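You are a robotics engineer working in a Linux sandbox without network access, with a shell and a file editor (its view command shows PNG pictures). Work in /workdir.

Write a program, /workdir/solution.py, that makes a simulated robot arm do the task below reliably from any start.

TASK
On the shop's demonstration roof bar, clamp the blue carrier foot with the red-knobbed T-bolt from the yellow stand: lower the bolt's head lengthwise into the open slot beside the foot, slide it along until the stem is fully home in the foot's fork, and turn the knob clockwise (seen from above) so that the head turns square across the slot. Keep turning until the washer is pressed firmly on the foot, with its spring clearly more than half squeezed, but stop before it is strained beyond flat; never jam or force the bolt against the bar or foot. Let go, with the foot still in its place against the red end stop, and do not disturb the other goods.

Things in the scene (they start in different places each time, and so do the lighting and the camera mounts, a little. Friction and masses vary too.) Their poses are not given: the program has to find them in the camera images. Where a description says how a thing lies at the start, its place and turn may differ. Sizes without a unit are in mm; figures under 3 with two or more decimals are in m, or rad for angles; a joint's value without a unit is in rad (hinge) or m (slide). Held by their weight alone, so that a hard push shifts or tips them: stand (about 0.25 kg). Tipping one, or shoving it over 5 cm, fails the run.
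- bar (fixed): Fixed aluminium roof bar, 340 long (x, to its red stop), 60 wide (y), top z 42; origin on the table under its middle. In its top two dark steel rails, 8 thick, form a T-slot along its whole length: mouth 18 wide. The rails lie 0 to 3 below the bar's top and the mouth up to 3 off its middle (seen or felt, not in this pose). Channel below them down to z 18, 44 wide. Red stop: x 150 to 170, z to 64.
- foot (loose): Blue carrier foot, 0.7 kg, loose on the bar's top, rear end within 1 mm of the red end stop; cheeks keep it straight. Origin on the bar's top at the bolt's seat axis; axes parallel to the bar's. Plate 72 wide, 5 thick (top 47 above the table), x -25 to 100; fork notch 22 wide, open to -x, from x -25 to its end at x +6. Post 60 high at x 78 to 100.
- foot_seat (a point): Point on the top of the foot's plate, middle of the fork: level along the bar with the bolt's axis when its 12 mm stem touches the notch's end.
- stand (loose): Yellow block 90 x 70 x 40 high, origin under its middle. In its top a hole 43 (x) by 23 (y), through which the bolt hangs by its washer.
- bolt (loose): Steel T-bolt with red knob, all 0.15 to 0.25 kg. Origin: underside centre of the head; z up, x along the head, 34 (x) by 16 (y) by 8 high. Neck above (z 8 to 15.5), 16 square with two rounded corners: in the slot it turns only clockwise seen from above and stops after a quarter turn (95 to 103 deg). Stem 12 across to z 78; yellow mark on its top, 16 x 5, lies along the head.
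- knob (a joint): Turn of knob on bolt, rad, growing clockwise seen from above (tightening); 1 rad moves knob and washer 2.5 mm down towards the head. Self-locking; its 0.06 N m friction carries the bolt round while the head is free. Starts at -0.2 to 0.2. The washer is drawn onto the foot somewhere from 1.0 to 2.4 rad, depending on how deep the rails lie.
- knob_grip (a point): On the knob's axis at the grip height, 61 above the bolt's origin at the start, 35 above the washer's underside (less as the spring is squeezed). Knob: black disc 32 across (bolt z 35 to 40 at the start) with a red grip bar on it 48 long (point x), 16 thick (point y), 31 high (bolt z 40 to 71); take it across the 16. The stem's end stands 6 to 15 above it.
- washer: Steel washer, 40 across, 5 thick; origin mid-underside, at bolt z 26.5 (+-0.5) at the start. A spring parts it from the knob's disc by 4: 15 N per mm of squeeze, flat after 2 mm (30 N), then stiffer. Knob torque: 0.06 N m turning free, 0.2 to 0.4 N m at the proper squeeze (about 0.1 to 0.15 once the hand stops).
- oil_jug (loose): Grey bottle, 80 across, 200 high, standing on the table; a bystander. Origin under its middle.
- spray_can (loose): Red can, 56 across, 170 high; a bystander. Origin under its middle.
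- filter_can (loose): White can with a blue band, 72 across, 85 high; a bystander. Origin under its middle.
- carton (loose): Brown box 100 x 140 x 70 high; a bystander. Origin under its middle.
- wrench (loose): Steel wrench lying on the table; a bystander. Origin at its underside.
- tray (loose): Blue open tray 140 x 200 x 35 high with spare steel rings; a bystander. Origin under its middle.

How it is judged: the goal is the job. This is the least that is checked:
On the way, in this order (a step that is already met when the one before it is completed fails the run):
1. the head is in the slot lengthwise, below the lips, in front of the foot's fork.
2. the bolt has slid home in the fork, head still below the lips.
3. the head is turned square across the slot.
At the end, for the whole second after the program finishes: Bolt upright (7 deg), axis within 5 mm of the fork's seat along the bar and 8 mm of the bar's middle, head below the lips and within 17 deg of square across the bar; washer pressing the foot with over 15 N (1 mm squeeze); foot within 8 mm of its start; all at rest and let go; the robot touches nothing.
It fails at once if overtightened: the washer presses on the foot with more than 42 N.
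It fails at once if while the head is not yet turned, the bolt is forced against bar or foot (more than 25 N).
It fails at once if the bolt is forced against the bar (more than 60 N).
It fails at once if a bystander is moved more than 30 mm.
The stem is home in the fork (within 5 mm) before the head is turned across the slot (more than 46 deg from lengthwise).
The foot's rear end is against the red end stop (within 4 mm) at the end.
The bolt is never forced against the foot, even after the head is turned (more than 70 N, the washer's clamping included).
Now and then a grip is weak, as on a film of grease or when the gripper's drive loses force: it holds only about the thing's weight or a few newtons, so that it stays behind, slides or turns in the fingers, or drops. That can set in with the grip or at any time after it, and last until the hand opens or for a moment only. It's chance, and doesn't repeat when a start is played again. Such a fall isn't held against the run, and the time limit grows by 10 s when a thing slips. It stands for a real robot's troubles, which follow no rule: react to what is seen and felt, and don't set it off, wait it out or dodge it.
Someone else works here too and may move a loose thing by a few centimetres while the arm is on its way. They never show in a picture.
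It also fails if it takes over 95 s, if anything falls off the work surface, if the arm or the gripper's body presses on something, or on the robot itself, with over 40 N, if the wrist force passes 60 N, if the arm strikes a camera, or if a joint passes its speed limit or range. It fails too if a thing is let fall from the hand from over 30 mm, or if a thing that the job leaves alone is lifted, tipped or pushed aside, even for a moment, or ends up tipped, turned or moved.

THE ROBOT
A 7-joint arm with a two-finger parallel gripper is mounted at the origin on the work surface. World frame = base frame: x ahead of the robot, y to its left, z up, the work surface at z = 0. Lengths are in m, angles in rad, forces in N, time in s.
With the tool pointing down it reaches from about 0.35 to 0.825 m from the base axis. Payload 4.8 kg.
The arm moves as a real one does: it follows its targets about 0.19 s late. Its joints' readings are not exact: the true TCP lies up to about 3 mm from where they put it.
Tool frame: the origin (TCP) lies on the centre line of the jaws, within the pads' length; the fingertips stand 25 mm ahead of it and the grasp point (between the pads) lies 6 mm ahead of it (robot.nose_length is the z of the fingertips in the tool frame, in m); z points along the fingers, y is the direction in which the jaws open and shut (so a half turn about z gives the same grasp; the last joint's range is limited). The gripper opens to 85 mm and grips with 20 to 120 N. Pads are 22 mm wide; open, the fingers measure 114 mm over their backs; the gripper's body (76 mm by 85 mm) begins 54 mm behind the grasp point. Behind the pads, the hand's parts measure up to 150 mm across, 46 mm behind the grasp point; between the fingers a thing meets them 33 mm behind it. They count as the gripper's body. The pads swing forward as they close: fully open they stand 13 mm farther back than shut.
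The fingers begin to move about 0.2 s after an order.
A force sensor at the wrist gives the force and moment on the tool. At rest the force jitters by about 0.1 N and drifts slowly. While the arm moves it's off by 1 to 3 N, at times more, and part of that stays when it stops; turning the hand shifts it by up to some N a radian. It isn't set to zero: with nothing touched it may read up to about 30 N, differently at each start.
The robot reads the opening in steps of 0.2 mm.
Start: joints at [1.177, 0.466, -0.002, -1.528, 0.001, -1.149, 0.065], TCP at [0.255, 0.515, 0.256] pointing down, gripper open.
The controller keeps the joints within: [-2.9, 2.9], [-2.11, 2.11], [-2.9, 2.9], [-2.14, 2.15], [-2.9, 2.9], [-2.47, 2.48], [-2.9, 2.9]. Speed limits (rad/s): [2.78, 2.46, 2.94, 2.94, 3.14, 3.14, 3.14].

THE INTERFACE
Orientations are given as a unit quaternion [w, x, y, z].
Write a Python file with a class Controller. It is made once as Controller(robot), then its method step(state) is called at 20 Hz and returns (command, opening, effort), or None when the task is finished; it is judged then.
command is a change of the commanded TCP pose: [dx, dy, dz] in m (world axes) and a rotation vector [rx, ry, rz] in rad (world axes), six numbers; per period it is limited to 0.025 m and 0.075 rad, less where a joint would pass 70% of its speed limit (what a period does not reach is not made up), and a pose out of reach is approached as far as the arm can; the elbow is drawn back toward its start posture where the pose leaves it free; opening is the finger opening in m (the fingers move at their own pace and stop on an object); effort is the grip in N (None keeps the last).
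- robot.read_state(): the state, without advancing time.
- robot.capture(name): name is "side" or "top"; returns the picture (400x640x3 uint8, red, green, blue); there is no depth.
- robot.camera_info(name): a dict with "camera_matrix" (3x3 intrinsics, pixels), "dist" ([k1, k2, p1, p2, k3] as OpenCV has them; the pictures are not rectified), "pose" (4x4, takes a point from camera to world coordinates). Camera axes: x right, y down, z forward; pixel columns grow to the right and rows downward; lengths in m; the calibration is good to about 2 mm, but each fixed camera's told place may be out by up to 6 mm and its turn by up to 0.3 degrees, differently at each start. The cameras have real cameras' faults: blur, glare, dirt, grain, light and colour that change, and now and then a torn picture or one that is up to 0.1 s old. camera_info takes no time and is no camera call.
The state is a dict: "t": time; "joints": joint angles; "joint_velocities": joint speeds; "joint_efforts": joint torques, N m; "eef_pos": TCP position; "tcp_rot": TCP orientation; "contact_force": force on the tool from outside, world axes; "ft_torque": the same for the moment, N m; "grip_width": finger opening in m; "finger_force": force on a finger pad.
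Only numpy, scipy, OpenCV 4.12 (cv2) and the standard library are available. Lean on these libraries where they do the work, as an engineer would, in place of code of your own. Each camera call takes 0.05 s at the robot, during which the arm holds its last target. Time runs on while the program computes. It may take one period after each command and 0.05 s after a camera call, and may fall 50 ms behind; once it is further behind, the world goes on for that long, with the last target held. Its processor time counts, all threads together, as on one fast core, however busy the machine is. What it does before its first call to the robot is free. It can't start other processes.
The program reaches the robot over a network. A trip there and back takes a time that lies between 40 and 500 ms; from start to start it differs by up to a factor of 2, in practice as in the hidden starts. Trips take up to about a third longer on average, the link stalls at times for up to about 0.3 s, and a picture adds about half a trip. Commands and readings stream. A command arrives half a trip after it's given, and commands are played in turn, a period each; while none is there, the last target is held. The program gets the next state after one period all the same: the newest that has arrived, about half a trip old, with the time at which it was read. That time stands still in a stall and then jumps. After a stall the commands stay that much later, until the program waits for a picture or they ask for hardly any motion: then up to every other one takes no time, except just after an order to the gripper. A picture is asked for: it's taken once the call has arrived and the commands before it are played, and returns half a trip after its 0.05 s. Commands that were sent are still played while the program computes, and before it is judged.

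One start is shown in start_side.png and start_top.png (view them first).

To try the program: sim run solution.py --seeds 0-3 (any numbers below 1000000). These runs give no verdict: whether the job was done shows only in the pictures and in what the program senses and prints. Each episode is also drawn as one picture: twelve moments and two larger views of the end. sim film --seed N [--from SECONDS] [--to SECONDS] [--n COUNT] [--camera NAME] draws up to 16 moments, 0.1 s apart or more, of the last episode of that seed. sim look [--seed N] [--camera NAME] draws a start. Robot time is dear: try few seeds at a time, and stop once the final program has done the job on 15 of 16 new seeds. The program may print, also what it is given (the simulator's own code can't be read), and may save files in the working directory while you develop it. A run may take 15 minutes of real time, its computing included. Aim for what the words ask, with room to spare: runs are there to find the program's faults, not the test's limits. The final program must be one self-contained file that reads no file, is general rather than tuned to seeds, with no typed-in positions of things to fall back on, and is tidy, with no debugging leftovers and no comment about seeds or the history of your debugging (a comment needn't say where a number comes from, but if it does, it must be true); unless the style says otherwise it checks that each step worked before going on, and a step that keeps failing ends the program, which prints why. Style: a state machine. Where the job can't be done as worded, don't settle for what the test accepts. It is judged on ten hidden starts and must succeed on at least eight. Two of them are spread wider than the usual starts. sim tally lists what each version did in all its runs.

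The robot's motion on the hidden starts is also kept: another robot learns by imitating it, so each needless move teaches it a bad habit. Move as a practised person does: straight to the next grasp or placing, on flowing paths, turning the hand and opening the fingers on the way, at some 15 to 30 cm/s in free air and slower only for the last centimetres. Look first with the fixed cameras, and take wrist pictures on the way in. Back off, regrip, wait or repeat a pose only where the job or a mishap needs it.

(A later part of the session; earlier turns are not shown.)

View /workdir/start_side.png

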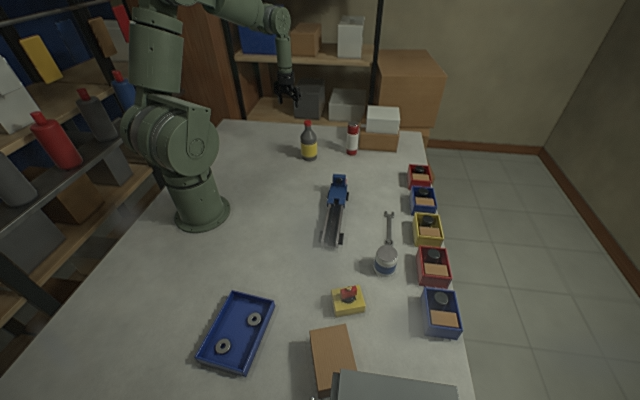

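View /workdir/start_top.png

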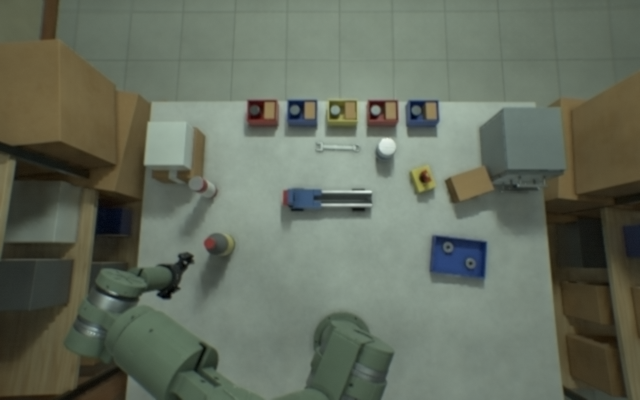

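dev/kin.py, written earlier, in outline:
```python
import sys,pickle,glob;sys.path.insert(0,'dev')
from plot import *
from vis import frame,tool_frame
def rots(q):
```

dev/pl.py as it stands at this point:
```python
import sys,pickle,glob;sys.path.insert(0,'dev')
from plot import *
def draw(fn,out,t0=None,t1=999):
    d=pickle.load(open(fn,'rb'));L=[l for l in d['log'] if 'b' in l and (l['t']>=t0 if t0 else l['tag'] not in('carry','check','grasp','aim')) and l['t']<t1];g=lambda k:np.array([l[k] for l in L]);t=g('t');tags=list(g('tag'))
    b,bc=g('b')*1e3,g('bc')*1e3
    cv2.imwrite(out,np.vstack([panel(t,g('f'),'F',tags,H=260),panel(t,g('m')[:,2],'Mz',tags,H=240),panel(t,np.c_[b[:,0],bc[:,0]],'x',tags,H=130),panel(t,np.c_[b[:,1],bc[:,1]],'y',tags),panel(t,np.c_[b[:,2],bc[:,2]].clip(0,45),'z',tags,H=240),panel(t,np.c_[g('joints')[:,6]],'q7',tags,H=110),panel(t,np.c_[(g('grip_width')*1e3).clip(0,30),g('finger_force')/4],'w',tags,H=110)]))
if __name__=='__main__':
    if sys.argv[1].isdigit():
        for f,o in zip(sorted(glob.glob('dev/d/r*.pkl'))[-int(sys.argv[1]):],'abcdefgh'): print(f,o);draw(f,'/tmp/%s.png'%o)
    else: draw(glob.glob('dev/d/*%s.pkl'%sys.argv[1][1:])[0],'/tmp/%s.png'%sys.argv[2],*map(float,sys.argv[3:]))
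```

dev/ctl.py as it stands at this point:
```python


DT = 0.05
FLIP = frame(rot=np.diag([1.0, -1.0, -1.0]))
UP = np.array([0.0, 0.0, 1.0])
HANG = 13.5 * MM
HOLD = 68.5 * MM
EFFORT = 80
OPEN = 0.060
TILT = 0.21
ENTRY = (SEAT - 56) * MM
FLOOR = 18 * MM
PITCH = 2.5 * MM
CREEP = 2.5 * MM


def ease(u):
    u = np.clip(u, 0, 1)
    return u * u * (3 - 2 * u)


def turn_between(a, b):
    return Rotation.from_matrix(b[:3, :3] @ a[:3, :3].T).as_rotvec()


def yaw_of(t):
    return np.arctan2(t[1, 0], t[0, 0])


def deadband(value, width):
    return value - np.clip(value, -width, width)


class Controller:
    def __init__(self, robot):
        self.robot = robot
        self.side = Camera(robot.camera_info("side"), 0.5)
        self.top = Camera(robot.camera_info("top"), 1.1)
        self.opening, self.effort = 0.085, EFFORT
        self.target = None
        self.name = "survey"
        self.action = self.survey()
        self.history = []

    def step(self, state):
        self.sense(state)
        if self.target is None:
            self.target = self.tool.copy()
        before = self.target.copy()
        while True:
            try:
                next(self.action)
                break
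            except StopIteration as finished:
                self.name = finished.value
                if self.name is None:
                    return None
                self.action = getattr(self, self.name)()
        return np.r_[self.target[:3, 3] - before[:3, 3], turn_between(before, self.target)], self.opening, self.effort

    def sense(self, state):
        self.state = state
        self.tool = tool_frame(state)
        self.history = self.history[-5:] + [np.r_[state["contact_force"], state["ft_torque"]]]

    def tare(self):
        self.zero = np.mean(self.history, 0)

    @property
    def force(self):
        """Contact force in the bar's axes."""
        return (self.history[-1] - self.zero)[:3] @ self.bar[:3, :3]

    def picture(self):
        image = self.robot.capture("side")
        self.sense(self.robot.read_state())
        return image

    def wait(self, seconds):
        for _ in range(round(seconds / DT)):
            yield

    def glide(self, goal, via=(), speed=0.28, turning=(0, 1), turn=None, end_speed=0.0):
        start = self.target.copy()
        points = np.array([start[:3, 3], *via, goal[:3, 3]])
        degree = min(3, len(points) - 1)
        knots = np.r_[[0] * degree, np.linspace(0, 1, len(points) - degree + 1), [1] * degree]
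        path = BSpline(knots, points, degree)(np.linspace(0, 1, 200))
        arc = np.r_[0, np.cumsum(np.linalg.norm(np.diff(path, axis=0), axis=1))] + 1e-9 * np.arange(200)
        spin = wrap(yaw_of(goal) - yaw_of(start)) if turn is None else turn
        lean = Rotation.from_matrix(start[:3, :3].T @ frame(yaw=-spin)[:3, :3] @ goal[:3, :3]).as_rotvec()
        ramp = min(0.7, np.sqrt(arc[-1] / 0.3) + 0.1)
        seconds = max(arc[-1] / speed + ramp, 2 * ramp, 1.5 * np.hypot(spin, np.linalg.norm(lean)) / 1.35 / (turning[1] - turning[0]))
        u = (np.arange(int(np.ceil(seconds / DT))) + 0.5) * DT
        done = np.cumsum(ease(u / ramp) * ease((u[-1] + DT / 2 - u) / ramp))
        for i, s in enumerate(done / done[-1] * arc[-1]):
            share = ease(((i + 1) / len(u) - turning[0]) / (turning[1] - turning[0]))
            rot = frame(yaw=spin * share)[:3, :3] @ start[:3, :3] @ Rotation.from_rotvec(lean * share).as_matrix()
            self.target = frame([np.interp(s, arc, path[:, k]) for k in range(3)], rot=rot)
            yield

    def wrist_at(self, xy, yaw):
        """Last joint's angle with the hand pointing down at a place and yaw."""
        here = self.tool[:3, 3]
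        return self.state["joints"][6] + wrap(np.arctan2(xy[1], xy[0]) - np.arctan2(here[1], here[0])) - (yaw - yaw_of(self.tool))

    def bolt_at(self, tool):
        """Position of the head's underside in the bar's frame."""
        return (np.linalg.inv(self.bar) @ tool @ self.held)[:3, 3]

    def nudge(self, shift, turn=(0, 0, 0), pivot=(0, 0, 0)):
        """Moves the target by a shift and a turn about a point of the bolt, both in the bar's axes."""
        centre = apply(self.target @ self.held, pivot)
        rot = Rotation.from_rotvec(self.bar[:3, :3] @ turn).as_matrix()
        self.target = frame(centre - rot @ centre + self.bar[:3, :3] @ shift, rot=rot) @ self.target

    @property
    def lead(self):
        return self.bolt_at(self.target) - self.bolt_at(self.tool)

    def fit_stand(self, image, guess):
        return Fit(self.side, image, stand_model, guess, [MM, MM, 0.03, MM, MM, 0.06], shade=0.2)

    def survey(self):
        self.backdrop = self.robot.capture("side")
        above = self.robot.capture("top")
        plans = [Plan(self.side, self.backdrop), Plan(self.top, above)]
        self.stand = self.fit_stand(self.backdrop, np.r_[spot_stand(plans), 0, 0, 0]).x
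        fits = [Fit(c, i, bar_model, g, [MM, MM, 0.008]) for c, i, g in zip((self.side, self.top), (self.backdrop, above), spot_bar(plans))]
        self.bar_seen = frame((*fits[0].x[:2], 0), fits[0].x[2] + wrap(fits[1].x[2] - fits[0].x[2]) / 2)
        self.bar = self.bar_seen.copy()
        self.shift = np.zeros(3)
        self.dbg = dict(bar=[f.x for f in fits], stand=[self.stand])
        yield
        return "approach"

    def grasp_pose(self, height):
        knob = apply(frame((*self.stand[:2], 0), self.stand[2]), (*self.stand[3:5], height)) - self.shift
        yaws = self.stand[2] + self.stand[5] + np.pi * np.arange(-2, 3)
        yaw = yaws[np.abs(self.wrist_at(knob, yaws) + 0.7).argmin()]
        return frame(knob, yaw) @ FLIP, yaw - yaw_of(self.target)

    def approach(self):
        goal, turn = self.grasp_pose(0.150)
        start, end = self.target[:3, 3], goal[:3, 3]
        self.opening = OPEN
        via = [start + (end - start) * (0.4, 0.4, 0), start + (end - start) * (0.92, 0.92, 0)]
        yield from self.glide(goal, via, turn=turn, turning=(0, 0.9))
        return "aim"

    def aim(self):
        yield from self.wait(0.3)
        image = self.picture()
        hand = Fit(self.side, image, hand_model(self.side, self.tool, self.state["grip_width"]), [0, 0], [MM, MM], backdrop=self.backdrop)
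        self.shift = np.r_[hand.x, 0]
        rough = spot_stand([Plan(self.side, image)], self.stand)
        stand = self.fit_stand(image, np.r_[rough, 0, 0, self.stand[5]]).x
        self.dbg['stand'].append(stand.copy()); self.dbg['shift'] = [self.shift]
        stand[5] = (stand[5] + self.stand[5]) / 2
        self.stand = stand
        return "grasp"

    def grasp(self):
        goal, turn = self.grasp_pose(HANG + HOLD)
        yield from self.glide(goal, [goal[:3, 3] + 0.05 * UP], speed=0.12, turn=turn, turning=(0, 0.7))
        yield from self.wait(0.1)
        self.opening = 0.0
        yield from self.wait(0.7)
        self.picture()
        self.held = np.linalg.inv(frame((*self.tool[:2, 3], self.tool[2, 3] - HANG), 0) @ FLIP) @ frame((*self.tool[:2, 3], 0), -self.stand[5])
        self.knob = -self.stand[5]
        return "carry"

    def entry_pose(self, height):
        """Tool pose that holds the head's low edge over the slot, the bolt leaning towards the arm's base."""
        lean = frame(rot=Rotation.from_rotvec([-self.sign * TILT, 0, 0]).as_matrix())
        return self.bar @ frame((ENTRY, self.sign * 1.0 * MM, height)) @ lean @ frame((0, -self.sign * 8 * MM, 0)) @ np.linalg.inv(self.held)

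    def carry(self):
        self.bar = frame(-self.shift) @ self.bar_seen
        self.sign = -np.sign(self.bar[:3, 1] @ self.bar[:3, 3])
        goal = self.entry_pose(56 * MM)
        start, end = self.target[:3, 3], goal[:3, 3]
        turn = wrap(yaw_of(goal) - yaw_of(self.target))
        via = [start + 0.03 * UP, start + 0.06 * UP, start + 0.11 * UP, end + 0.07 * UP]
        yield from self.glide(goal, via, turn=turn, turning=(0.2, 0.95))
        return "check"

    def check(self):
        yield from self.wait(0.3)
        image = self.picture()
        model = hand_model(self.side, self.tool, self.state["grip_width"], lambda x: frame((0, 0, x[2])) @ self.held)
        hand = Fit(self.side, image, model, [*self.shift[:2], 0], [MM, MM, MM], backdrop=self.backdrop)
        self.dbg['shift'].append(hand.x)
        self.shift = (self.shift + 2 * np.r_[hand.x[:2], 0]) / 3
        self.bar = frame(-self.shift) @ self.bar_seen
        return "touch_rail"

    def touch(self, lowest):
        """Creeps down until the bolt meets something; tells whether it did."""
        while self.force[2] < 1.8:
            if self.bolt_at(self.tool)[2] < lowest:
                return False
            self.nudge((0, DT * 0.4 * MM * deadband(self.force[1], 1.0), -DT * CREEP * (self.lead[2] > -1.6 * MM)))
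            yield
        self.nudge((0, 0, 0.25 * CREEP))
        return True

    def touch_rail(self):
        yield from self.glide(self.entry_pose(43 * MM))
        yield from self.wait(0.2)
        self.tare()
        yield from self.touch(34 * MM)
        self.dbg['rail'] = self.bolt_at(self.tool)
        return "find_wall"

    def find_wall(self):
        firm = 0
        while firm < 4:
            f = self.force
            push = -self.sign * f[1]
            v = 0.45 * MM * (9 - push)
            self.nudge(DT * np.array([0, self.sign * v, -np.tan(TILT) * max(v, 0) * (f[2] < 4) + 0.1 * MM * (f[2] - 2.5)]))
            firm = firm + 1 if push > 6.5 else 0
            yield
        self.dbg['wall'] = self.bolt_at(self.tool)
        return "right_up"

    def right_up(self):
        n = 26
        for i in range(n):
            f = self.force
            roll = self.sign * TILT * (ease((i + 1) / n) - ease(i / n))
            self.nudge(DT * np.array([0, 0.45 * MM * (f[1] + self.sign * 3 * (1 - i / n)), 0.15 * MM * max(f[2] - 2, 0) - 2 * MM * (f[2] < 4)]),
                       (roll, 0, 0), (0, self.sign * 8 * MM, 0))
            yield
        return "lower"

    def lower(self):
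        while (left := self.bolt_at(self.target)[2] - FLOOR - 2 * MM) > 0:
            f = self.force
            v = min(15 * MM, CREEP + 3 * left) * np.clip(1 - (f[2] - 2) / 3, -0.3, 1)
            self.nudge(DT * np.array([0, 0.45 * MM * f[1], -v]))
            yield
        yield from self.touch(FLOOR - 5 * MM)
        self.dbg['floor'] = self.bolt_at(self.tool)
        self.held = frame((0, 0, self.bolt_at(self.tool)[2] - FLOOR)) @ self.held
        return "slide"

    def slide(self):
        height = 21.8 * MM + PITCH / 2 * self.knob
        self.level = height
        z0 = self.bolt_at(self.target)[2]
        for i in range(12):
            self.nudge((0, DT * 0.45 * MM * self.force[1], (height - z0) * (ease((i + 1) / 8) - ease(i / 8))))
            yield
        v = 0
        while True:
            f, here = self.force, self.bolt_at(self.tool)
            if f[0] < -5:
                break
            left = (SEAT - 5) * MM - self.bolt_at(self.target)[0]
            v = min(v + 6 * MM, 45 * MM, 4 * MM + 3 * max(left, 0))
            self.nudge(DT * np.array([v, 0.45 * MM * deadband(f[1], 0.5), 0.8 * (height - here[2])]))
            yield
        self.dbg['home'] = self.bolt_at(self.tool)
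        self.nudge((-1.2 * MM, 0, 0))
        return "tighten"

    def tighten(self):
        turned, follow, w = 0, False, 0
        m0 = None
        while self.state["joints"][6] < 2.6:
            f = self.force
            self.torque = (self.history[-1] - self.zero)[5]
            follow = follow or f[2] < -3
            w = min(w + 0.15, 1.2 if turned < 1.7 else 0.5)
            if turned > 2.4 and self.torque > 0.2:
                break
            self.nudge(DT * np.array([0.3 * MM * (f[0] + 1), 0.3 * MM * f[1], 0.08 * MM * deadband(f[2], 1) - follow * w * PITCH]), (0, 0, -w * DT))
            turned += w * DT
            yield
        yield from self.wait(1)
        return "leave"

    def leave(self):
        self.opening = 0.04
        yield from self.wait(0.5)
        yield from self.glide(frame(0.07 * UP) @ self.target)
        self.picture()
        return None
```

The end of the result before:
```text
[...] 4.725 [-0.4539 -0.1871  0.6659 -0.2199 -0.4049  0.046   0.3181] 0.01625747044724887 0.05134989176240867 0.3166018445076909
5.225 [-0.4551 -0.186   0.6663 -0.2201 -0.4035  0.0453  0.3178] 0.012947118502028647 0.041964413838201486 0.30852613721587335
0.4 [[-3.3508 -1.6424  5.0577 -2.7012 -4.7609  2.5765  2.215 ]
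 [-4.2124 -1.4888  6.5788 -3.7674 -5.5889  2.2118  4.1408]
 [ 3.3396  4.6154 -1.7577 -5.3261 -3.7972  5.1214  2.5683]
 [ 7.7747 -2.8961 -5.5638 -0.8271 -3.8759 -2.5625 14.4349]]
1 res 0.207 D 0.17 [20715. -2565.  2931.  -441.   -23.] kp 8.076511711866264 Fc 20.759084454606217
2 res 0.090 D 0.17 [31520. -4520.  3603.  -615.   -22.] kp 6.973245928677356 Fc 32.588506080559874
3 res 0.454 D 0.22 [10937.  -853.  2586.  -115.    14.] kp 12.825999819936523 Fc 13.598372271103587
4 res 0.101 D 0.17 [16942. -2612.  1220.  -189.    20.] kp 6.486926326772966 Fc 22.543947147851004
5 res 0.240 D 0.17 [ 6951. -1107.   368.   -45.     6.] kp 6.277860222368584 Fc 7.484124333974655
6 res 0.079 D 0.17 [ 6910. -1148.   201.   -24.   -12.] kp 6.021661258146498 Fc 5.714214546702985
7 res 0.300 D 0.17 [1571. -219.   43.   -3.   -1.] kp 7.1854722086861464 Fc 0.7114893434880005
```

```bash
cd /workdir; cat > dev/t7.py <<'E'
import sys;sys.path.insert(0,'dev')
from kin import *
np.set_printoptions(precision=3)
for fn in sorted(glob.glob('dev/d/r*.pkl'))[1:2]:
  L=pickle.load(open(fn,'rb'))['log'];q0=L[0]['joints']
  for i in range(10,len(L)-4,12):
    l=L[i];q=l['joints'];v=(L[i+3]['joints']-L[i-3]['joints'])/(L[i+3]['t']-L[i-3]['t']);n=np.linalg.svd(jac(q))[2][-1];n*=np.sign(n[2])
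    print('%5.1f %-10s'%(l['t'],l['tag']),q,'n.v %.3f n.dq %.3f'%(n@v,n@(q0-q)),n*(q0-q))
E
python3 dev/t7.py; which gcc cc
```

```text
  1.1 approach   [ 1.177  0.463 -0.005 -1.528  0.001 -1.149  0.074] n.v -0.008 n.dq -0.001 [ 0.    -0.001  0.003 -0.    -0.    -0.    -0.003]
  1.7 approach   [ 1.104  0.365 -0.116 -1.687  0.045 -1.089  0.089] n.v 0.024 n.dq -0.007 [-0.039 -0.021  0.08  -0.033  0.014 -0.002 -0.006]
  2.2 approach   [ 0.971  0.304 -0.24  -1.8    0.082 -1.047  0.109] n.v 0.052 n.dq -0.027 [-0.112 -0.037  0.164 -0.052  0.023 -0.003 -0.011]
  2.9 approach   [ 0.741  0.303 -0.354 -1.831  0.125 -1.022  0.124] n.v 0.114 n.dq -0.068 [-0.231 -0.04   0.238 -0.055  0.04  -0.004 -0.015]
  3.5 approach   [ 0.388  0.416 -0.392 -1.759  0.186 -1.007  0.082] n.v 0.120 n.dq -0.107 [-0.364 -0.013  0.254 -0.043  0.073 -0.009 -0.006]
  4.1 aim        [ 0.043  0.594 -0.317 -1.63   0.212 -0.957 -0.003] n.v 0.136 n.dq -0.131 [-0.444  0.032  0.195 -0.02   0.101 -0.018  0.025]
  5.2 grasp      [-0.046  0.621 -0.231 -1.622  0.168 -0.915 -0.   ] n.v 0.088 n.dq -0.243 [-0.483  0.035  0.14  -0.019  0.081 -0.021  0.024]
  5.8 grasp      [-0.075  0.666 -0.174 -1.658  0.145 -0.83  -0.007] n.v 0.078 n.dq -0.293 [-0.481  0.041  0.101 -0.027  0.074 -0.029  0.028]
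  6.4 grasp      [-0.097  0.696 -0.14  -1.681  0.128 -0.773  0.001] n.v 0.067 n.dq -0.328 [-0.477  0.044  0.077 -0.032  0.067 -0.034  0.027]
  7.2 carry      [-0.113  0.687 -0.116 -1.69   0.105 -0.769  0.019] n.v 0.039 n.dq -0.378 [-0.491  0.041  0.064 -0.034  0.055 -0.032  0.019]
  7.8 carry      [-0.118  0.644 -0.107 -1.69   0.088 -0.819  0.033] n.v 0.047 n.dq -0.429 [-0.522  0.034  0.062 -0.034  0.043 -0.025  0.013]
  8.4 carry      [-0.057  0.515 -0.058 -1.665  0.001 -0.94  -0.071] n.v -0.009 n.dq -0.518 [-0.571  0.009  0.037 -0.029  0.    -0.008  0.045]
  9.0 carry      [ 0.072  0.441  0.053 -1.765 -0.135 -0.872 -0.443] n.v -0.079 n.dq -0.539 [-0.557 -0.004 -0.036 -0.051 -0.05  -0.002  0.161]
  9.6 carry      [ 0.146  0.417  0.161 -1.874 -0.206 -0.68  -0.93 ] n.v -0.151 n.dq -0.433 [-0.518 -0.007 -0.103 -0.075 -0.082 -0.003  0.354]
 10.2 check      [ 0.163  0.478  0.161 -1.919 -0.194 -0.544 -1.16 ] n.v -0.143 n.dq -0.198 [-0.451  0.001 -0.091 -0.083 -0.095 -0.013  0.534]
 11.0 touch_rail [ 0.202  0.497  0.11  -1.909 -0.15  -0.532 -1.198] n.v -0.123 n.dq -0.084 [-0.417  0.004 -0.061 -0.081 -0.077 -0.02   0.567]
 11.7 touch_rail [ 0.237  0.52   0.071 -1.904 -0.122 -0.511 -1.218] n.v -0.117 n.dq 0.015 [-0.382  0.007 -0.038 -0.079 -0.065 -0.026  0.598]
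 12.3 touch_rail [ 0.264  0.531  0.037 -1.891 -0.087 -0.511 -1.248] n.v -0.099 n.dq 0.088 [-0.363  0.009 -0.02  -0.076 -0.047 -0.031  0.616]
 12.9 touch_rail [ 0.285  0.54   0.01  -1.881 -0.057 -0.511 -1.273] n.v -0.081 n.dq 0.148 [-0.348  0.01  -0.006 -0.073 -0.032 -0.035  0.631]
 13.5 touch_rail [ 0.302  0.547 -0.012 -1.872 -0.034 -0.513 -1.293] n.v -0.066 n.dq 0.194 [-0.337  0.012  0.005 -0.071 -0.019 -0.038  0.642]
 14.1 touch_rail [ 0.315  0.554 -0.03  -1.865 -0.014 -0.513 -1.31 ] n.v -0.054 n.dq 0.234 [-0.327  0.013  0.015 -0.07  -0.008 -0.041  0.653]
 14.7 touch_rail [ 0.326  0.56  -0.045 -1.86   0.002 -0.513 -1.324] n.v -0.044 n.dq 0.267 [-0.319  0.014  0.022 -0.068  0.001 -0.043  0.661]
 15.3 touch_rail [ 0.335  0.566 -0.057 -1.856  0.016 -0.513 -1.336] n.v -0.036 n.dq 0.295 [-0.313  0.015  0.028 -0.067  0.009 -0.045  0.669]
 15.9 touch_rail [ 0.343  0.571 -0.067 -1.852  0.027 -0.511 -1.345] n.v -0.029 n.dq 0.320 [-0.306  0.016  0.032 -0.066  0.015 -0.047  0.676]
 16.5 find_wall  [ 0.348  0.575 -0.075 -1.849  0.037 -0.509 -1.353] n.v -0.024 n.dq 0.339 [-0.301  0.017  0.036 -0.065  0.02  -0.049  0.682]
 17.1 find_wall  [ 0.354  0.576 -0.082 -1.848  0.045 -0.508 -1.36 ] n.v -0.023 n.dq 0.355 [-0.298  0.017  0.039 -0.065  0.025 -0.05   0.686]
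 17.6 find_wall  [ 0.359  0.576 -0.088 -1.853  0.051 -0.504 -1.365] n.v -0.015 n.dq 0.368 [-0.294  0.017  0.042 -0.066  0.029 -0.051  0.692]
 18.3 right_up   [ 0.365  0.574 -0.094 -1.859  0.059 -0.501 -1.371] n.v -0.014 n.dq 0.380 [-0.292  0.017  0.045 -0.067  0.033 -0.052  0.696]
 18.9 right_up   [ 0.366  0.575 -0.097 -1.847  0.061 -0.524 -1.373] n.v -0.032 n.dq 0.371 [-0.297  0.017  0.047 -0.065  0.034 -0.05   0.684]
 19.5 lower      [ 0.323  0.638 -0.056 -1.7    0.046 -0.734 -1.366] n.v 0.006 n.dq 0.273 [-0.338  0.029  0.031 -0.037  0.023 -0.029  0.592]
 20.1 lower      [ 0.292  0.683 -0.024 -1.611  0.022 -0.848 -1.354] n.v 0.018 n.dq 0.225 [-0.354  0.037  0.013 -0.018  0.011 -0.019  0.555]
 20.5 lower      [ 0.289  0.691 -0.02  -1.611  0.019 -0.843 -1.352] n.v 0.006 n.dq 0.226 [-0.353  0.038  0.011 -0.018  0.009 -0.019  0.558]
 21.3 lower      [ 0.287  0.696 -0.017 -1.615  0.017 -0.833 -1.349] n.v 0.007 n.dq 0.228 [-0.352  0.038  0.009 -0.019  0.008 -0.019  0.562]
 21.9 lower      [ 0.287  0.684 -0.017 -1.634  0.017 -0.819 -1.349] n.v 0.009 n.dq 0.221 [-0.354  0.036  0.009 -0.023  0.008 -0.02   0.565]
 22.5 slide      [ 0.287  0.683 -0.016 -1.637  0.015 -0.815 -1.348] n.v 0.007 n.dq 0.219 [-0.354  0.036  0.008 -0.024  0.007 -0.02   0.566]
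 23.1 slide      [ 0.287  0.68  -0.013 -1.637  0.012 -0.82  -1.346] n.v 0.010 n.dq 0.211 [-0.356  0.036  0.007 -0.024  0.006 -0.02   0.563]
 23.7 tighten    [ 0.306  0.68  -0.009 -1.626  0.009 -0.835 -1.314] n.v 0.005 n.dq 0.198 [-0.35   0.036  0.005 -0.022  0.004 -0.018  0.544]
 24.3 tighten    [ 0.362  0.701 -0.066 -1.589  0.054 -0.854 -1.045] n.v 0.039 n.dq 0.192 [-0.316  0.042  0.038 -0.013  0.027 -0.021  0.435]
 24.9 tighten    [ 0.45   0.749 -0.204 -1.544  0.178 -0.867 -0.407] n.v 0.126 n.dq 0.170 [-0.255  0.06   0.117 -0.003  0.096 -0.029  0.185]
 25.5 tighten    [ 0.509  0.789 -0.302 -1.512  0.27  -0.881  0.195] n.v 0.183 n.dq 0.098 [-0.216  0.075  0.171  0.003  0.15  -0.034 -0.051]
 26.1 tighten    [ 0.513  0.791 -0.307 -1.511  0.277 -0.882  0.504] n.v 0.192 n.dq -0.013 [-0.214  0.076  0.174  0.003  0.154 -0.035 -0.172]
 26.7 tighten    [ 0.514  0.793 -0.308 -1.511  0.278 -0.882  0.817] n.v 0.193 n.dq -0.133 [-0.213  0.077  0.174  0.003  0.154 -0.035 -0.294]
 27.3 tighten    [ 0.515  0.795 -0.309 -1.511  0.279 -0.882  1.122] n.v 0.193 n.dq -0.250 [-0.212  0.077  0.175  0.003  0.155 -0.035 -0.413]
 27.9 tighten    [ 0.516  0.796 -0.309 -1.51   0.279 -0.882  1.415] n.v 0.195 n.dq -0.363 [-0.211  0.077  0.175  0.004  0.155 -0.035 -0.528]
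 28.5 tighten    [ 0.518  0.797 -0.31  -1.51   0.28  -0.882  1.723] n.v 0.193 n.dq -0.482 [-0.211  0.078  0.175  0.004  0.156 -0.035 -0.648]
 29.1 tighten    [ 0.519  0.798 -0.31  -1.51   0.282 -0.882  2.023] n.v 0.193 n.dq -0.597 [-0.21   0.078  0.175  0.003  0.157 -0.035 -0.765]
 29.7 tighten    [ 0.521  0.798 -0.31  -1.51   0.283 -0.882  2.322] n.v 0.193 n.dq -0.713 [-0.21   0.078  0.175  0.003  0.158 -0.035 -0.882]
 30.3 tighten    [ 0.522  0.799 -0.311 -1.51   0.286 -0.882  2.617] n.v 0.155 n.dq -0.825 [-0.209  0.078  0.176  0.003  0.159 -0.036 -0.997]
 30.9 tighten    [ 0.548  0.82  -0.358 -1.501  0.335 -0.885  2.817] n.v -0.036 n.dq -0.823 [-0.192  0.087  0.201  0.005  0.189 -0.039 -1.073]
 31.5 leave      [ 0.55   0.821 -0.362 -1.5    0.34  -0.886  2.823] n.v 0.000 n.dq -0.816 [-0.191  0.087  0.203  0.005  0.192 -0.039 -1.073]
 32.1 leave      [ 0.55   0.821 -0.363 -1.498  0.34  -0.886  2.823] n.v -0.008 n.dq -0.814 [-0.191  0.087  0.203  0.006  0.192 -0.039 -1.073]
 32.7 leave      [ 0.565  0.774 -0.388 -1.474  0.333 -0.958  2.833] n.v -0.025 n.dq -0.749 [-0.191  0.079  0.227  0.01   0.182 -0.027 -1.028]
which: no gcc in (/usr/local/sbin:/usr/local/bin:/usr/sbin:/usr/bin:/sbin:/bin)
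which: no cc in (/usr/local/sbin:/usr/local/bin:/usr/sbin:/usr/bin:/sbin:/bin)
```

```bash
cd /workdir; cat > dev/t7.py <<'E'
import sys;sys.path.insert(0,'dev')
from kin import *
np.set_printoptions(precision=3)
X=[];Y=[];Z=[]
for fn in sorted(glob.glob('dev/d/[eri]*.pkl')):
  L=pickle.load(open(fn,'rb'))['log'];q0=L[0]['joints']
  for i in range(10,len(L)-4,2):
    l=L[i];q=l['joints'];dt=L[i+3]['t']-L[i-3]['t']
    if abs(dt-.3)>.04 or q[6]>2.5 or abs(l['joint_velocities'][[0,2,4]]).min()<.004: continue
    v=(L[i+3]['joints']-L[i-3]['joints'])/dt;J=jac(q);n=np.linalg.svd(J)[2][-1];n*=np.sign(n[2])
    X.append(n*(q0-q));Y.append(n@v);Z.append(J@v)
X,Y,Z=map(np.array,(X,Y,Z))
for A in(X,np.c_[X,Z],X[:,[2,4]],np.c_[X[:,[2,4]],Z]):
    r=least_squares=__import__('scipy.optimize').optimize.least_squares(lambda w:A@w-Y,np.zeros(A.shape[1]),loss='soft_l1',f_scale=.003);print(r.x,np.median(abs(r.fun)),np.std(r.fun),np.std(Y))
E
python3 dev/t7.py
```

```text
[-0.012  0.309  0.54   0.681  0.511  0.354 -0.   ] 0.003405527581718047 0.011838033907298621 0.07886830748806324
[-0.011  0.349  0.544  0.665  0.519  0.399 -0.     0.002 -0.011  0.045  0.033  0.005  0.003] 0.002955805147245756 0.011881586829679656 0.07886830748806324
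[0.344 0.794] 0.010989583724974654 0.02284926812317445 0.07886830748806324
[ 0.373  0.771 -0.105  0.008  0.051  0.025  0.018 -0.007] 0.010319309680025675 0.02219860662260389 0.07886830748806324
```

```bash
cd /workdir; python3 - <<'E'
s=open('dev/ctl.py').read()
s=s.replace('''class Controller:
''','''class Servo:
    """Turns target poses into commands, and takes up the joints' friction whenever one has to reverse."""
    AXES = np.array([[0, 0, 1], [0, 1, 0], [0, 0, 1], [0, -1, 0], [0, 0, 1], [0, -1, 0], [0, 0, 1.0]])
    LINKS = np.array([[0, 0, 0], [0, 0.1096, 0.4634], [0, 0, 0], [0, -0.0832, 0.4012], [0, 0, 0], [0, -0.0638, 0.3406], [0, 0, 0]])
    FRICTION = np.array([21, 32.6, 13.6, 22.5, 7.5, 5.7, 0.7])
    WIND_UP = np.array([20700, 31500, 13000, 17000, 7000, 6900, 1570])
    ELBOW_PULL = np.array([0, 0.5, 0.5, 0.5, 0.5, 0.5, 0])

    def __init__(self, state):
        self.home = np.array(state["joints"])
        self.target = self.command = tool_frame(state)
        self.slack = np.zeros(7)
        self.middle = np.array(state["joint_efforts"])
        self.quiet = np.zeros(7)

    def jacobian(self, joints):
        rot, axes, links = np.eye(3), [], []
        for axis, turn, link_ in zip(self.AXES, Rotation.from_rotvec(self.AXES * joints[:, None]).as_matrix(), self.LINKS):
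            rot = rot @ turn
            axes.append(rot @ axis)
            links.append(rot @ link_)
        return np.vstack([np.cross(axes, np.cumsum(links[::-1], 0)[::-1]).T, np.array(axes).T])

    def follow(self, target, state, load):
        joints, speed = np.array(state["joints"]), np.array(state["joint_velocities"])
        jac = self.jacobian(joints)
        inverse = np.linalg.pinv(jac)
        effort = state["joint_efforts"] + jac.T @ load
        moving = np.abs(speed) > 0.005
        self.middle = np.where(moving, effort - np.sign(speed) * self.FRICTION, self.middle)
        felt = np.clip((effort - self.middle) / self.FRICTION, -1, 1)
        self.slack = np.where(self.quiet > 0.5, felt, self.slack)

        rate = inverse @ twist(self.target, target) / DT + (np.eye(7) - inverse @ jac) @ (self.ELBOW_PULL * (self.home - joints))
        missing = np.where(np.abs(rate) > 0.0006, np.sign(rate) - self.slack, 0)
        missing[np.abs(missing) < 0.15] = 0
        self.quiet = np.where(np.abs(missing) > 0.5, 0, self.quiet + DT)
        self.slack += 0.3 * missing
        boost = jac @ (0.3 * missing * self.FRICTION / self.WIND_UP / DT)

        command = twist(self.command, moved(target, boost))
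        command /= max(1, np.linalg.norm(command[:3]) / 0.024, np.linalg.norm(command[3:]) / 0.074)
        self.target, self.command = target, moved(self.command, command)
        return command


class Controller:
''')
s=s.replace('''def turn_between(a, b):
    return Rotation.from_matrix(b[:3, :3] @ a[:3, :3].T).as_rotvec()
''','''def twist(a, b):
    """Shift and rotation vector (world axes) that take pose a to pose b."""
    return np.r_[b[:3, 3] - a[:3, 3], Rotation.from_matrix(b[:3, :3] @ a[:3, :3].T).as_rotvec()]


def moved(pose, by):
    return frame(pose[:3, 3] + by[:3], rot=Rotation.from_rotvec(by[3:]).as_matrix() @ pose[:3, :3])
''')
s=s.replace('''            self.target = self.tool.copy()
        before = self.target.copy()
''','''            self.target = self.tool.copy()
            self.servo = Servo(state)
            self.tare()
''')
s=s.replace('''        return np.r_[self.target[:3, 3] - before[:3, 3], turn_between(before, self.target)], self.opening''','''        wrench = self.history[-1] - self.zero
        load = np.r_[wrench[:3], wrench[3:] - np.cross(0.15 * self.tool[:3, 2], wrench[:3])]
        return self.servo.follow(self.target, self.state, load), self.opening''')
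a=s.index('    def touch(self');b=s.index('    def leave')
s=s[:a]+'''    def steer(self, y, z):
        """Speeds (bar's y and z) that lead the bolt's target to y and z."""
        return (np.array([y, z]) + self.bias[1:] - self.bolt_at(self.target)[1:])

    def touch_rail(self):
        start = self.bolt_at(self.entry_pose(42.5 * MM))
        goal = self.entry_pose(42.5 * MM)
        gap = twist(self.target, goal)
        begin = self.target
        for i in range(16):
            self.target = moved(moved(begin, gap * ease((i + 1) / 16)), np.r_[0, 0, -CREEP * DT * (i + 1 - 16 * ease((i + 1) / 16)), 0, 0, 0])
            yield
        self.tare()
        leads = []
        while self.force[2] < 1.5:
            self.nudge((0, 0, -DT * CREEP))
            leads.append(self.lead)
            yield
        self.bias = np.mean(leads[-10:], 0) + (0, 0, 0.33 * CREEP)
        self.dbg['bias'] = self.bias
        self.dbg['rail'] = self.bolt_at(self.tool)
        self.nudge((0, 0, 0.25 * CREEP))
        return "find_wall"

    def find_wall(self):
        while (push := -self.sign * self.force[1]) < 6:
            v = np.clip(5 - 0.7 * push, 2, 5) * MM
            self.nudge(DT * np.array([0, self.sign * v, -np.tan(TILT) * v * (push < 2) + 0.06 * MM * max(self.force[2] - 3, 0)]))
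            yield
        self.dbg['wall'] = self.bolt_at(self.tool)
        self.middle = self.bolt_at(self.tool)[1] - self.sign * (0.5 * MM + push / 8000)
        return "right_up"

    def right_up(self):
        n = 30
        back = self.middle + self.bias[1] - self.bolt_at(self.target)[1]
        for i in range(n):
            f = self.force
            share = ease((i + 1) / n) - ease(i / n)
            self.nudge((0, back * (ease((i + 1) / 10) - ease(i / 10)) + DT * 0.1 * MM * deadband(f[1], 3), DT * 0.1 * MM * max(f[2] - 3, 0) - 1 * MM * share),
                       (self.sign * TILT * share, 0, 0), (0, self.sign * 8 * MM, 0))
            yield
        return "lower"

    def lower(self):
        v = 0
        while True:
            f = self.force
            left = self.bolt_at(self.target)[2] - self.bias[2] - FLOOR - 2 * MM
            if left < 0 and f[2] > 1.5 + 0.7 * abs(f[1]):
                break
            v = min(v + 2 * MM, 15 * MM, CREEP + 3 * max(left, 0))
            self.nudge(DT * np.array([0, 0.15 * MM * deadband(f[1], 1), -v]))
            yield
        self.dbg['floor'] = self.bolt_at(self.tool)
        self.held = frame((0, 0, self.bolt_at(self.tool)[2] - FLOOR)) @ self.held
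        self.nudge((0, 0, 0.25 * CREEP))
        return "slide"

    def slide(self):
        height = 21.8 * MM + PITCH / 2 * self.knob
        rise = height + self.bias[2] - self.bolt_at(self.target)[2]
        for i in range(10):
            self.nudge((0, DT * 0.15 * MM * deadband(self.force[1], 1), rise * (ease((i + 1) / 10) - ease(i / 10))))
            yield
        v = 0
        while True:
            f, here = self.force, self.bolt_at(self.tool)
            if f[0] < -4 - 0.7 * abs(f[1]):
                break
            left = (SEAT - 4) * MM - self.bolt_at(self.target)[0]
            v = min(v + 4 * MM, 45 * MM, 5 * MM + 3 * max(left, 0))
            self.nudge(DT * np.array([v, 0.15 * MM * deadband(f[1], 1), 0]))
            yield
        self.dbg['home'] = self.bolt_at(self.tool)
        self.nudge((self.bolt_at(self.tool)[0] + self.bias[0] - 0.7 * MM - self.bolt_at(self.target)[0], 0, 0))
        return "tighten"

    def tighten(self):
        turned, follow, w = 0, None, 0
        while self.state["joints"][6] < 2.6:
            f = self.force
            m = (self.history[-1] - self.zero)[3:] @ self.bar[:3, :3]
            side = np.array([-m[1], m[0]]) / 0.21
            if follow is None and f[2] < -2.5 and turned > 1.7:
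                follow = turned
                self.nudge((0, 0, -0.2 * w * PITCH))
            w = min(w + 0.1, 1.0 if turned < 1.7 else 0.5)
            if follow and turned > follow + 1.0:
                break
            self.nudge(DT * np.array([*(0.15 * MM * deadband(side, 1)), 0.04 * MM * deadband(f[2], 1) - bool(follow) * w * PITCH]), (0, 0, -w * DT))
            turned += w * DT
            yield
        yield from self.wait(1)
        return "leave"

'''+s[b:]
open('dev/ctl.py','w').write(s)
E
cat dev/vis.py dev/ctl.py dev/wrap.py > dev/run.py; sim run dev/run.py --seeds 4,8; python3 dev/pl.py 2
```

View /tmp/a.png

View /tmp/b.png

```text
seed 4: ran (30.58 s, 0.68 s of it while the program computed)
  peaks (forces smoothed over 0.04 s; joint_speed as a share of its limit): {'wrist_N': 17.22, 'joint_speed': 0.29}
  printed:
    id r1799221101417729359
    survey@0.0 approach@0.6 aim@4.0 grasp@4.4 carry@6.8 check@9.4 touch_rail@9.7 find_wall@12.4 right_up@14.5 lower@16.0 slide@18.3 tighten@21.9 leave@27.4
    bar [ 623.2   96.5 1325.8] [ 621.4  100.1 1320. ]
    stand [ 554.9 -161.1 -262.4    2.7   -1.5  -93.9] [ 555.1 -160.6 -274.2    2.    -0.7  -58. ]
    shift [-5.5 -1.8  0. ] [-3.5 -2.7  1.5]
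    bias [-0.5  0.1 -0.6]
    rail [-5.5 -7.  41.3]
    wall [-5.4  0.9 39.9]
    floor [-5.9 -1.1 18.1]
    home [49.7 -2.1 26.2]
seed 8: ran (30.75 s, 0.71 s of it while the program computed)
  peaks (forces smoothed over 0.04 s; joint_speed as a share of its limit): {'wrist_N': 50.13, 'joint_speed': 0.29}
  printed:
    id r1799221101416589370
    survey@0.0 approach@0.8 aim@4.2 grasp@4.5 carry@7.0 check@10.1 touch_rail@10.4 find_wall@14.0 right_up@16.1 lower@17.6 slide@20.0 tighten@21.2 leave@27.4
    bar [ 570.9  121.5 1744. ] [ 572.6  133.  1746.5]
    stand [ 534.2 -148.5 -169.     0.7   -1.2 -171. ] [ 534.3 -148.7 -167.5    1.4   -1.3  -81. ]
    shift [-3.8 -6.5  0. ] [-0.5 -9.6  1.6]
    bias [-0.4  0.3 -1.2]
    rail [-5.6 -7.1 39.8]
    wall [-5.5 -1.5 38.5]
    floor [-5.6 -4.1 18. ]
    home [-5.  -3.5 17.9]
seed 4 drawn, picture: /workdir/pics/film_19_4.png
seed 8 drawn, picture: /workdir/pics/film_19_8.png
2 run
dev/d/r1799221101416589370.pkl a
dev/d/r1799221101417729359.pkl b
```

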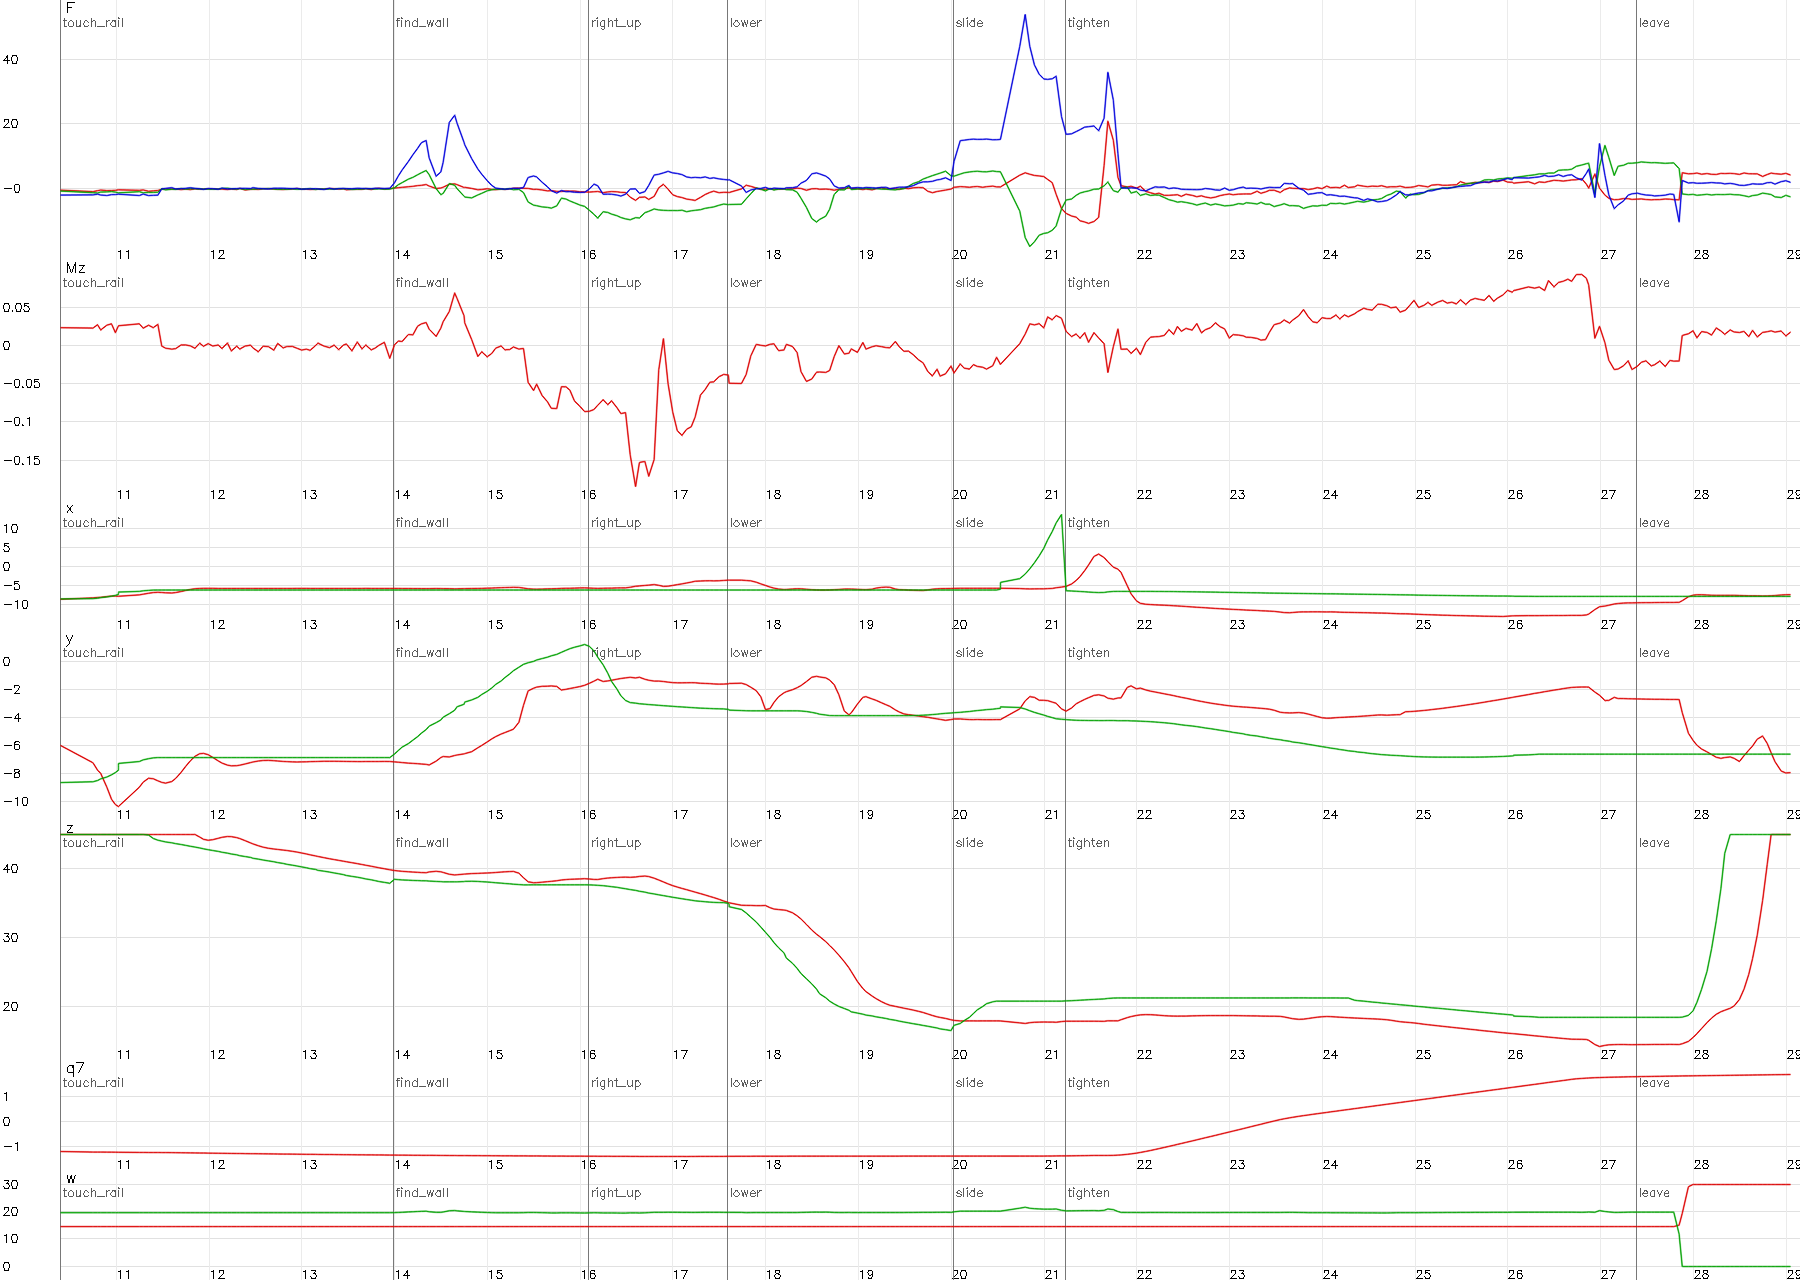

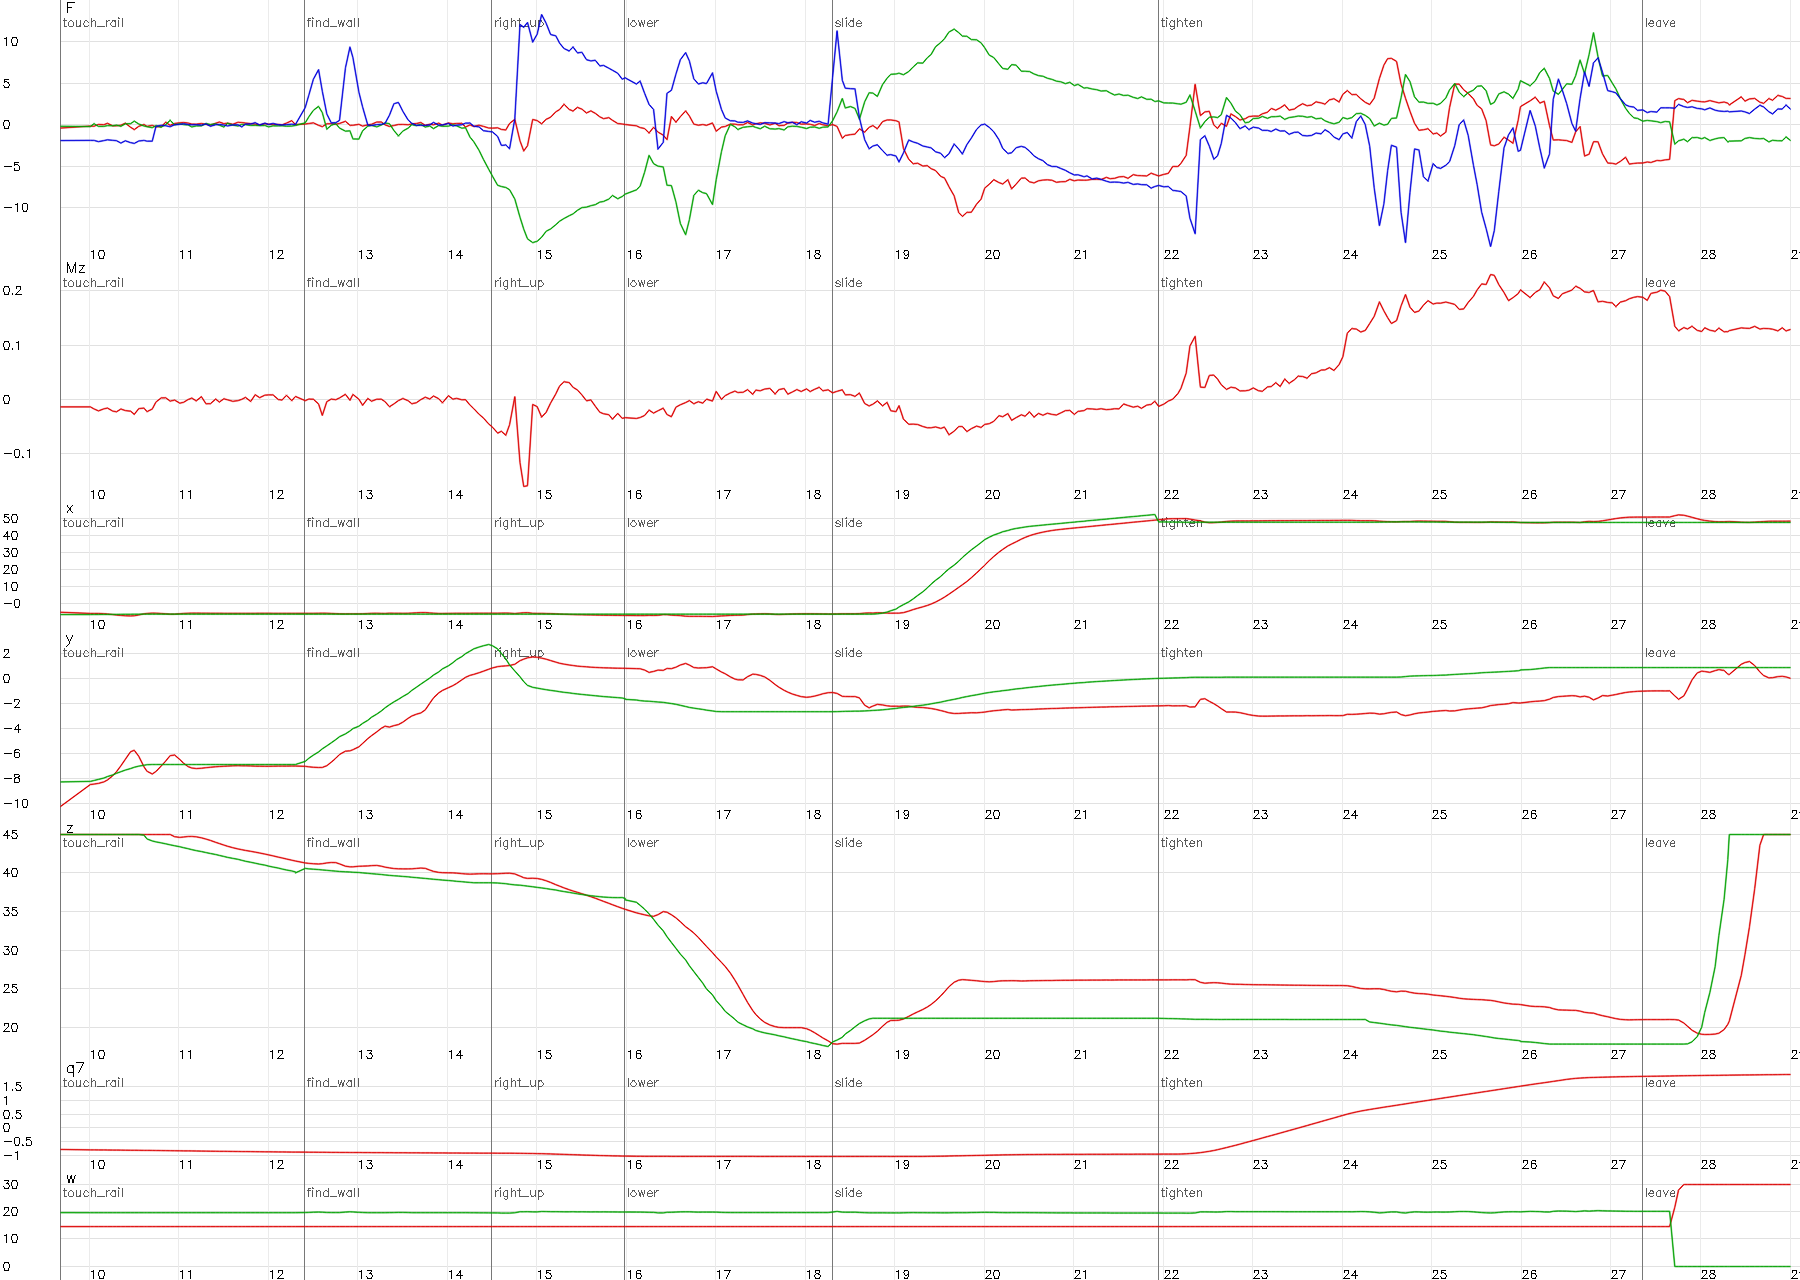

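```bash
cd /workdir; cat > dev/t8.py <<'E'
import sys;sys.path.insert(0,'dev')
from kin import *
from scipy.optimize import least_squares
np.set_printoptions(precision=3)
A=[];Y=[];JJ=[]
for fn in sorted(glob.glob('dev/d/[eri]*.pkl')):
  L=pickle.load(open(fn,'rb'))['log']
  for i in range(3,len(L)-3):
    l=L[i]
    if l['tag'] not in('go','yaw','steps','ramps','approach','grasp','carry','touch_rail','leave','press','desc'):continue
    dt=L[i+1]['t']-L[i-1]['t']
    if not .07<dt<.13:continue
    v=l['joint_velocities'];a=(L[i+1]['joint_velocities']-L[i-1]['joint_velocities'])/dt;R=rots(l['joints'])
    for j in range(7):
        if min(abs(L[k]['joint_velocities'][j]) for k in(i-2,i-1,i,i+1))<.006 or L[i-2]['joint_velocities'][j]*v[j]<0:continue
        r=np.zeros(21+28);ax=R[j]@AX[j]
        for k in range(j,7): r[3*k:3*k+3]=np.cross([0,0,1],ax)@R[k+1]
        r[21+j]=np.sign(v[j]);r[28+j]=v[j];r[35+j]=a[j];r[42+j]=np.sign(v[j])*np.exp(-abs(v[j])/.02)
        A.append(r);Y.append(l['joint_efforts'][j]);JJ.append(j)
A,Y,JJ=map(np.array,(A,Y,JJ))
keep=[3*1+2,3*2+1,3*3+2,3*4+1,3*5+2,3*3+0,3*1+0,3*5]+list(range(21,49))
r=least_squares(lambda w:A[:,keep]@w-Y,np.zeros(len(keep)),jac=lambda w:A[:,keep],loss='soft_l1',f_scale=.3)
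print(r.x[:8]);print(r.x[8:].reshape(4,7));print([np.round([np.median(abs(r.fun[JJ==j])),np.std(r.fun[JJ==j])],2) for j in range(7)])
E
python3 dev/t8.py
```

```text
[104.298  -8.942  28.887  -1.372   3.857  -1.55    0.171   0.027]
[[21.179 32.744 13.816 22.447  7.554  5.705  0.715]
 [20.157 32.33  12.685 26.475  4.498  2.503  0.237]
 [21.037 64.346 11.94  11.347  1.399  0.616  0.086]
 [ 0.11  -0.813 -0.359  0.088  0.059  0.073 -0.002]]
[array([0.25, 0.96]), array([0.73, 1.38]), array([0.25, 0.9 ]), array([0.23, 0.92]), array([0.04, 0.32]), array([0.03, 0.45]), array([0.01, 0.01])]
```

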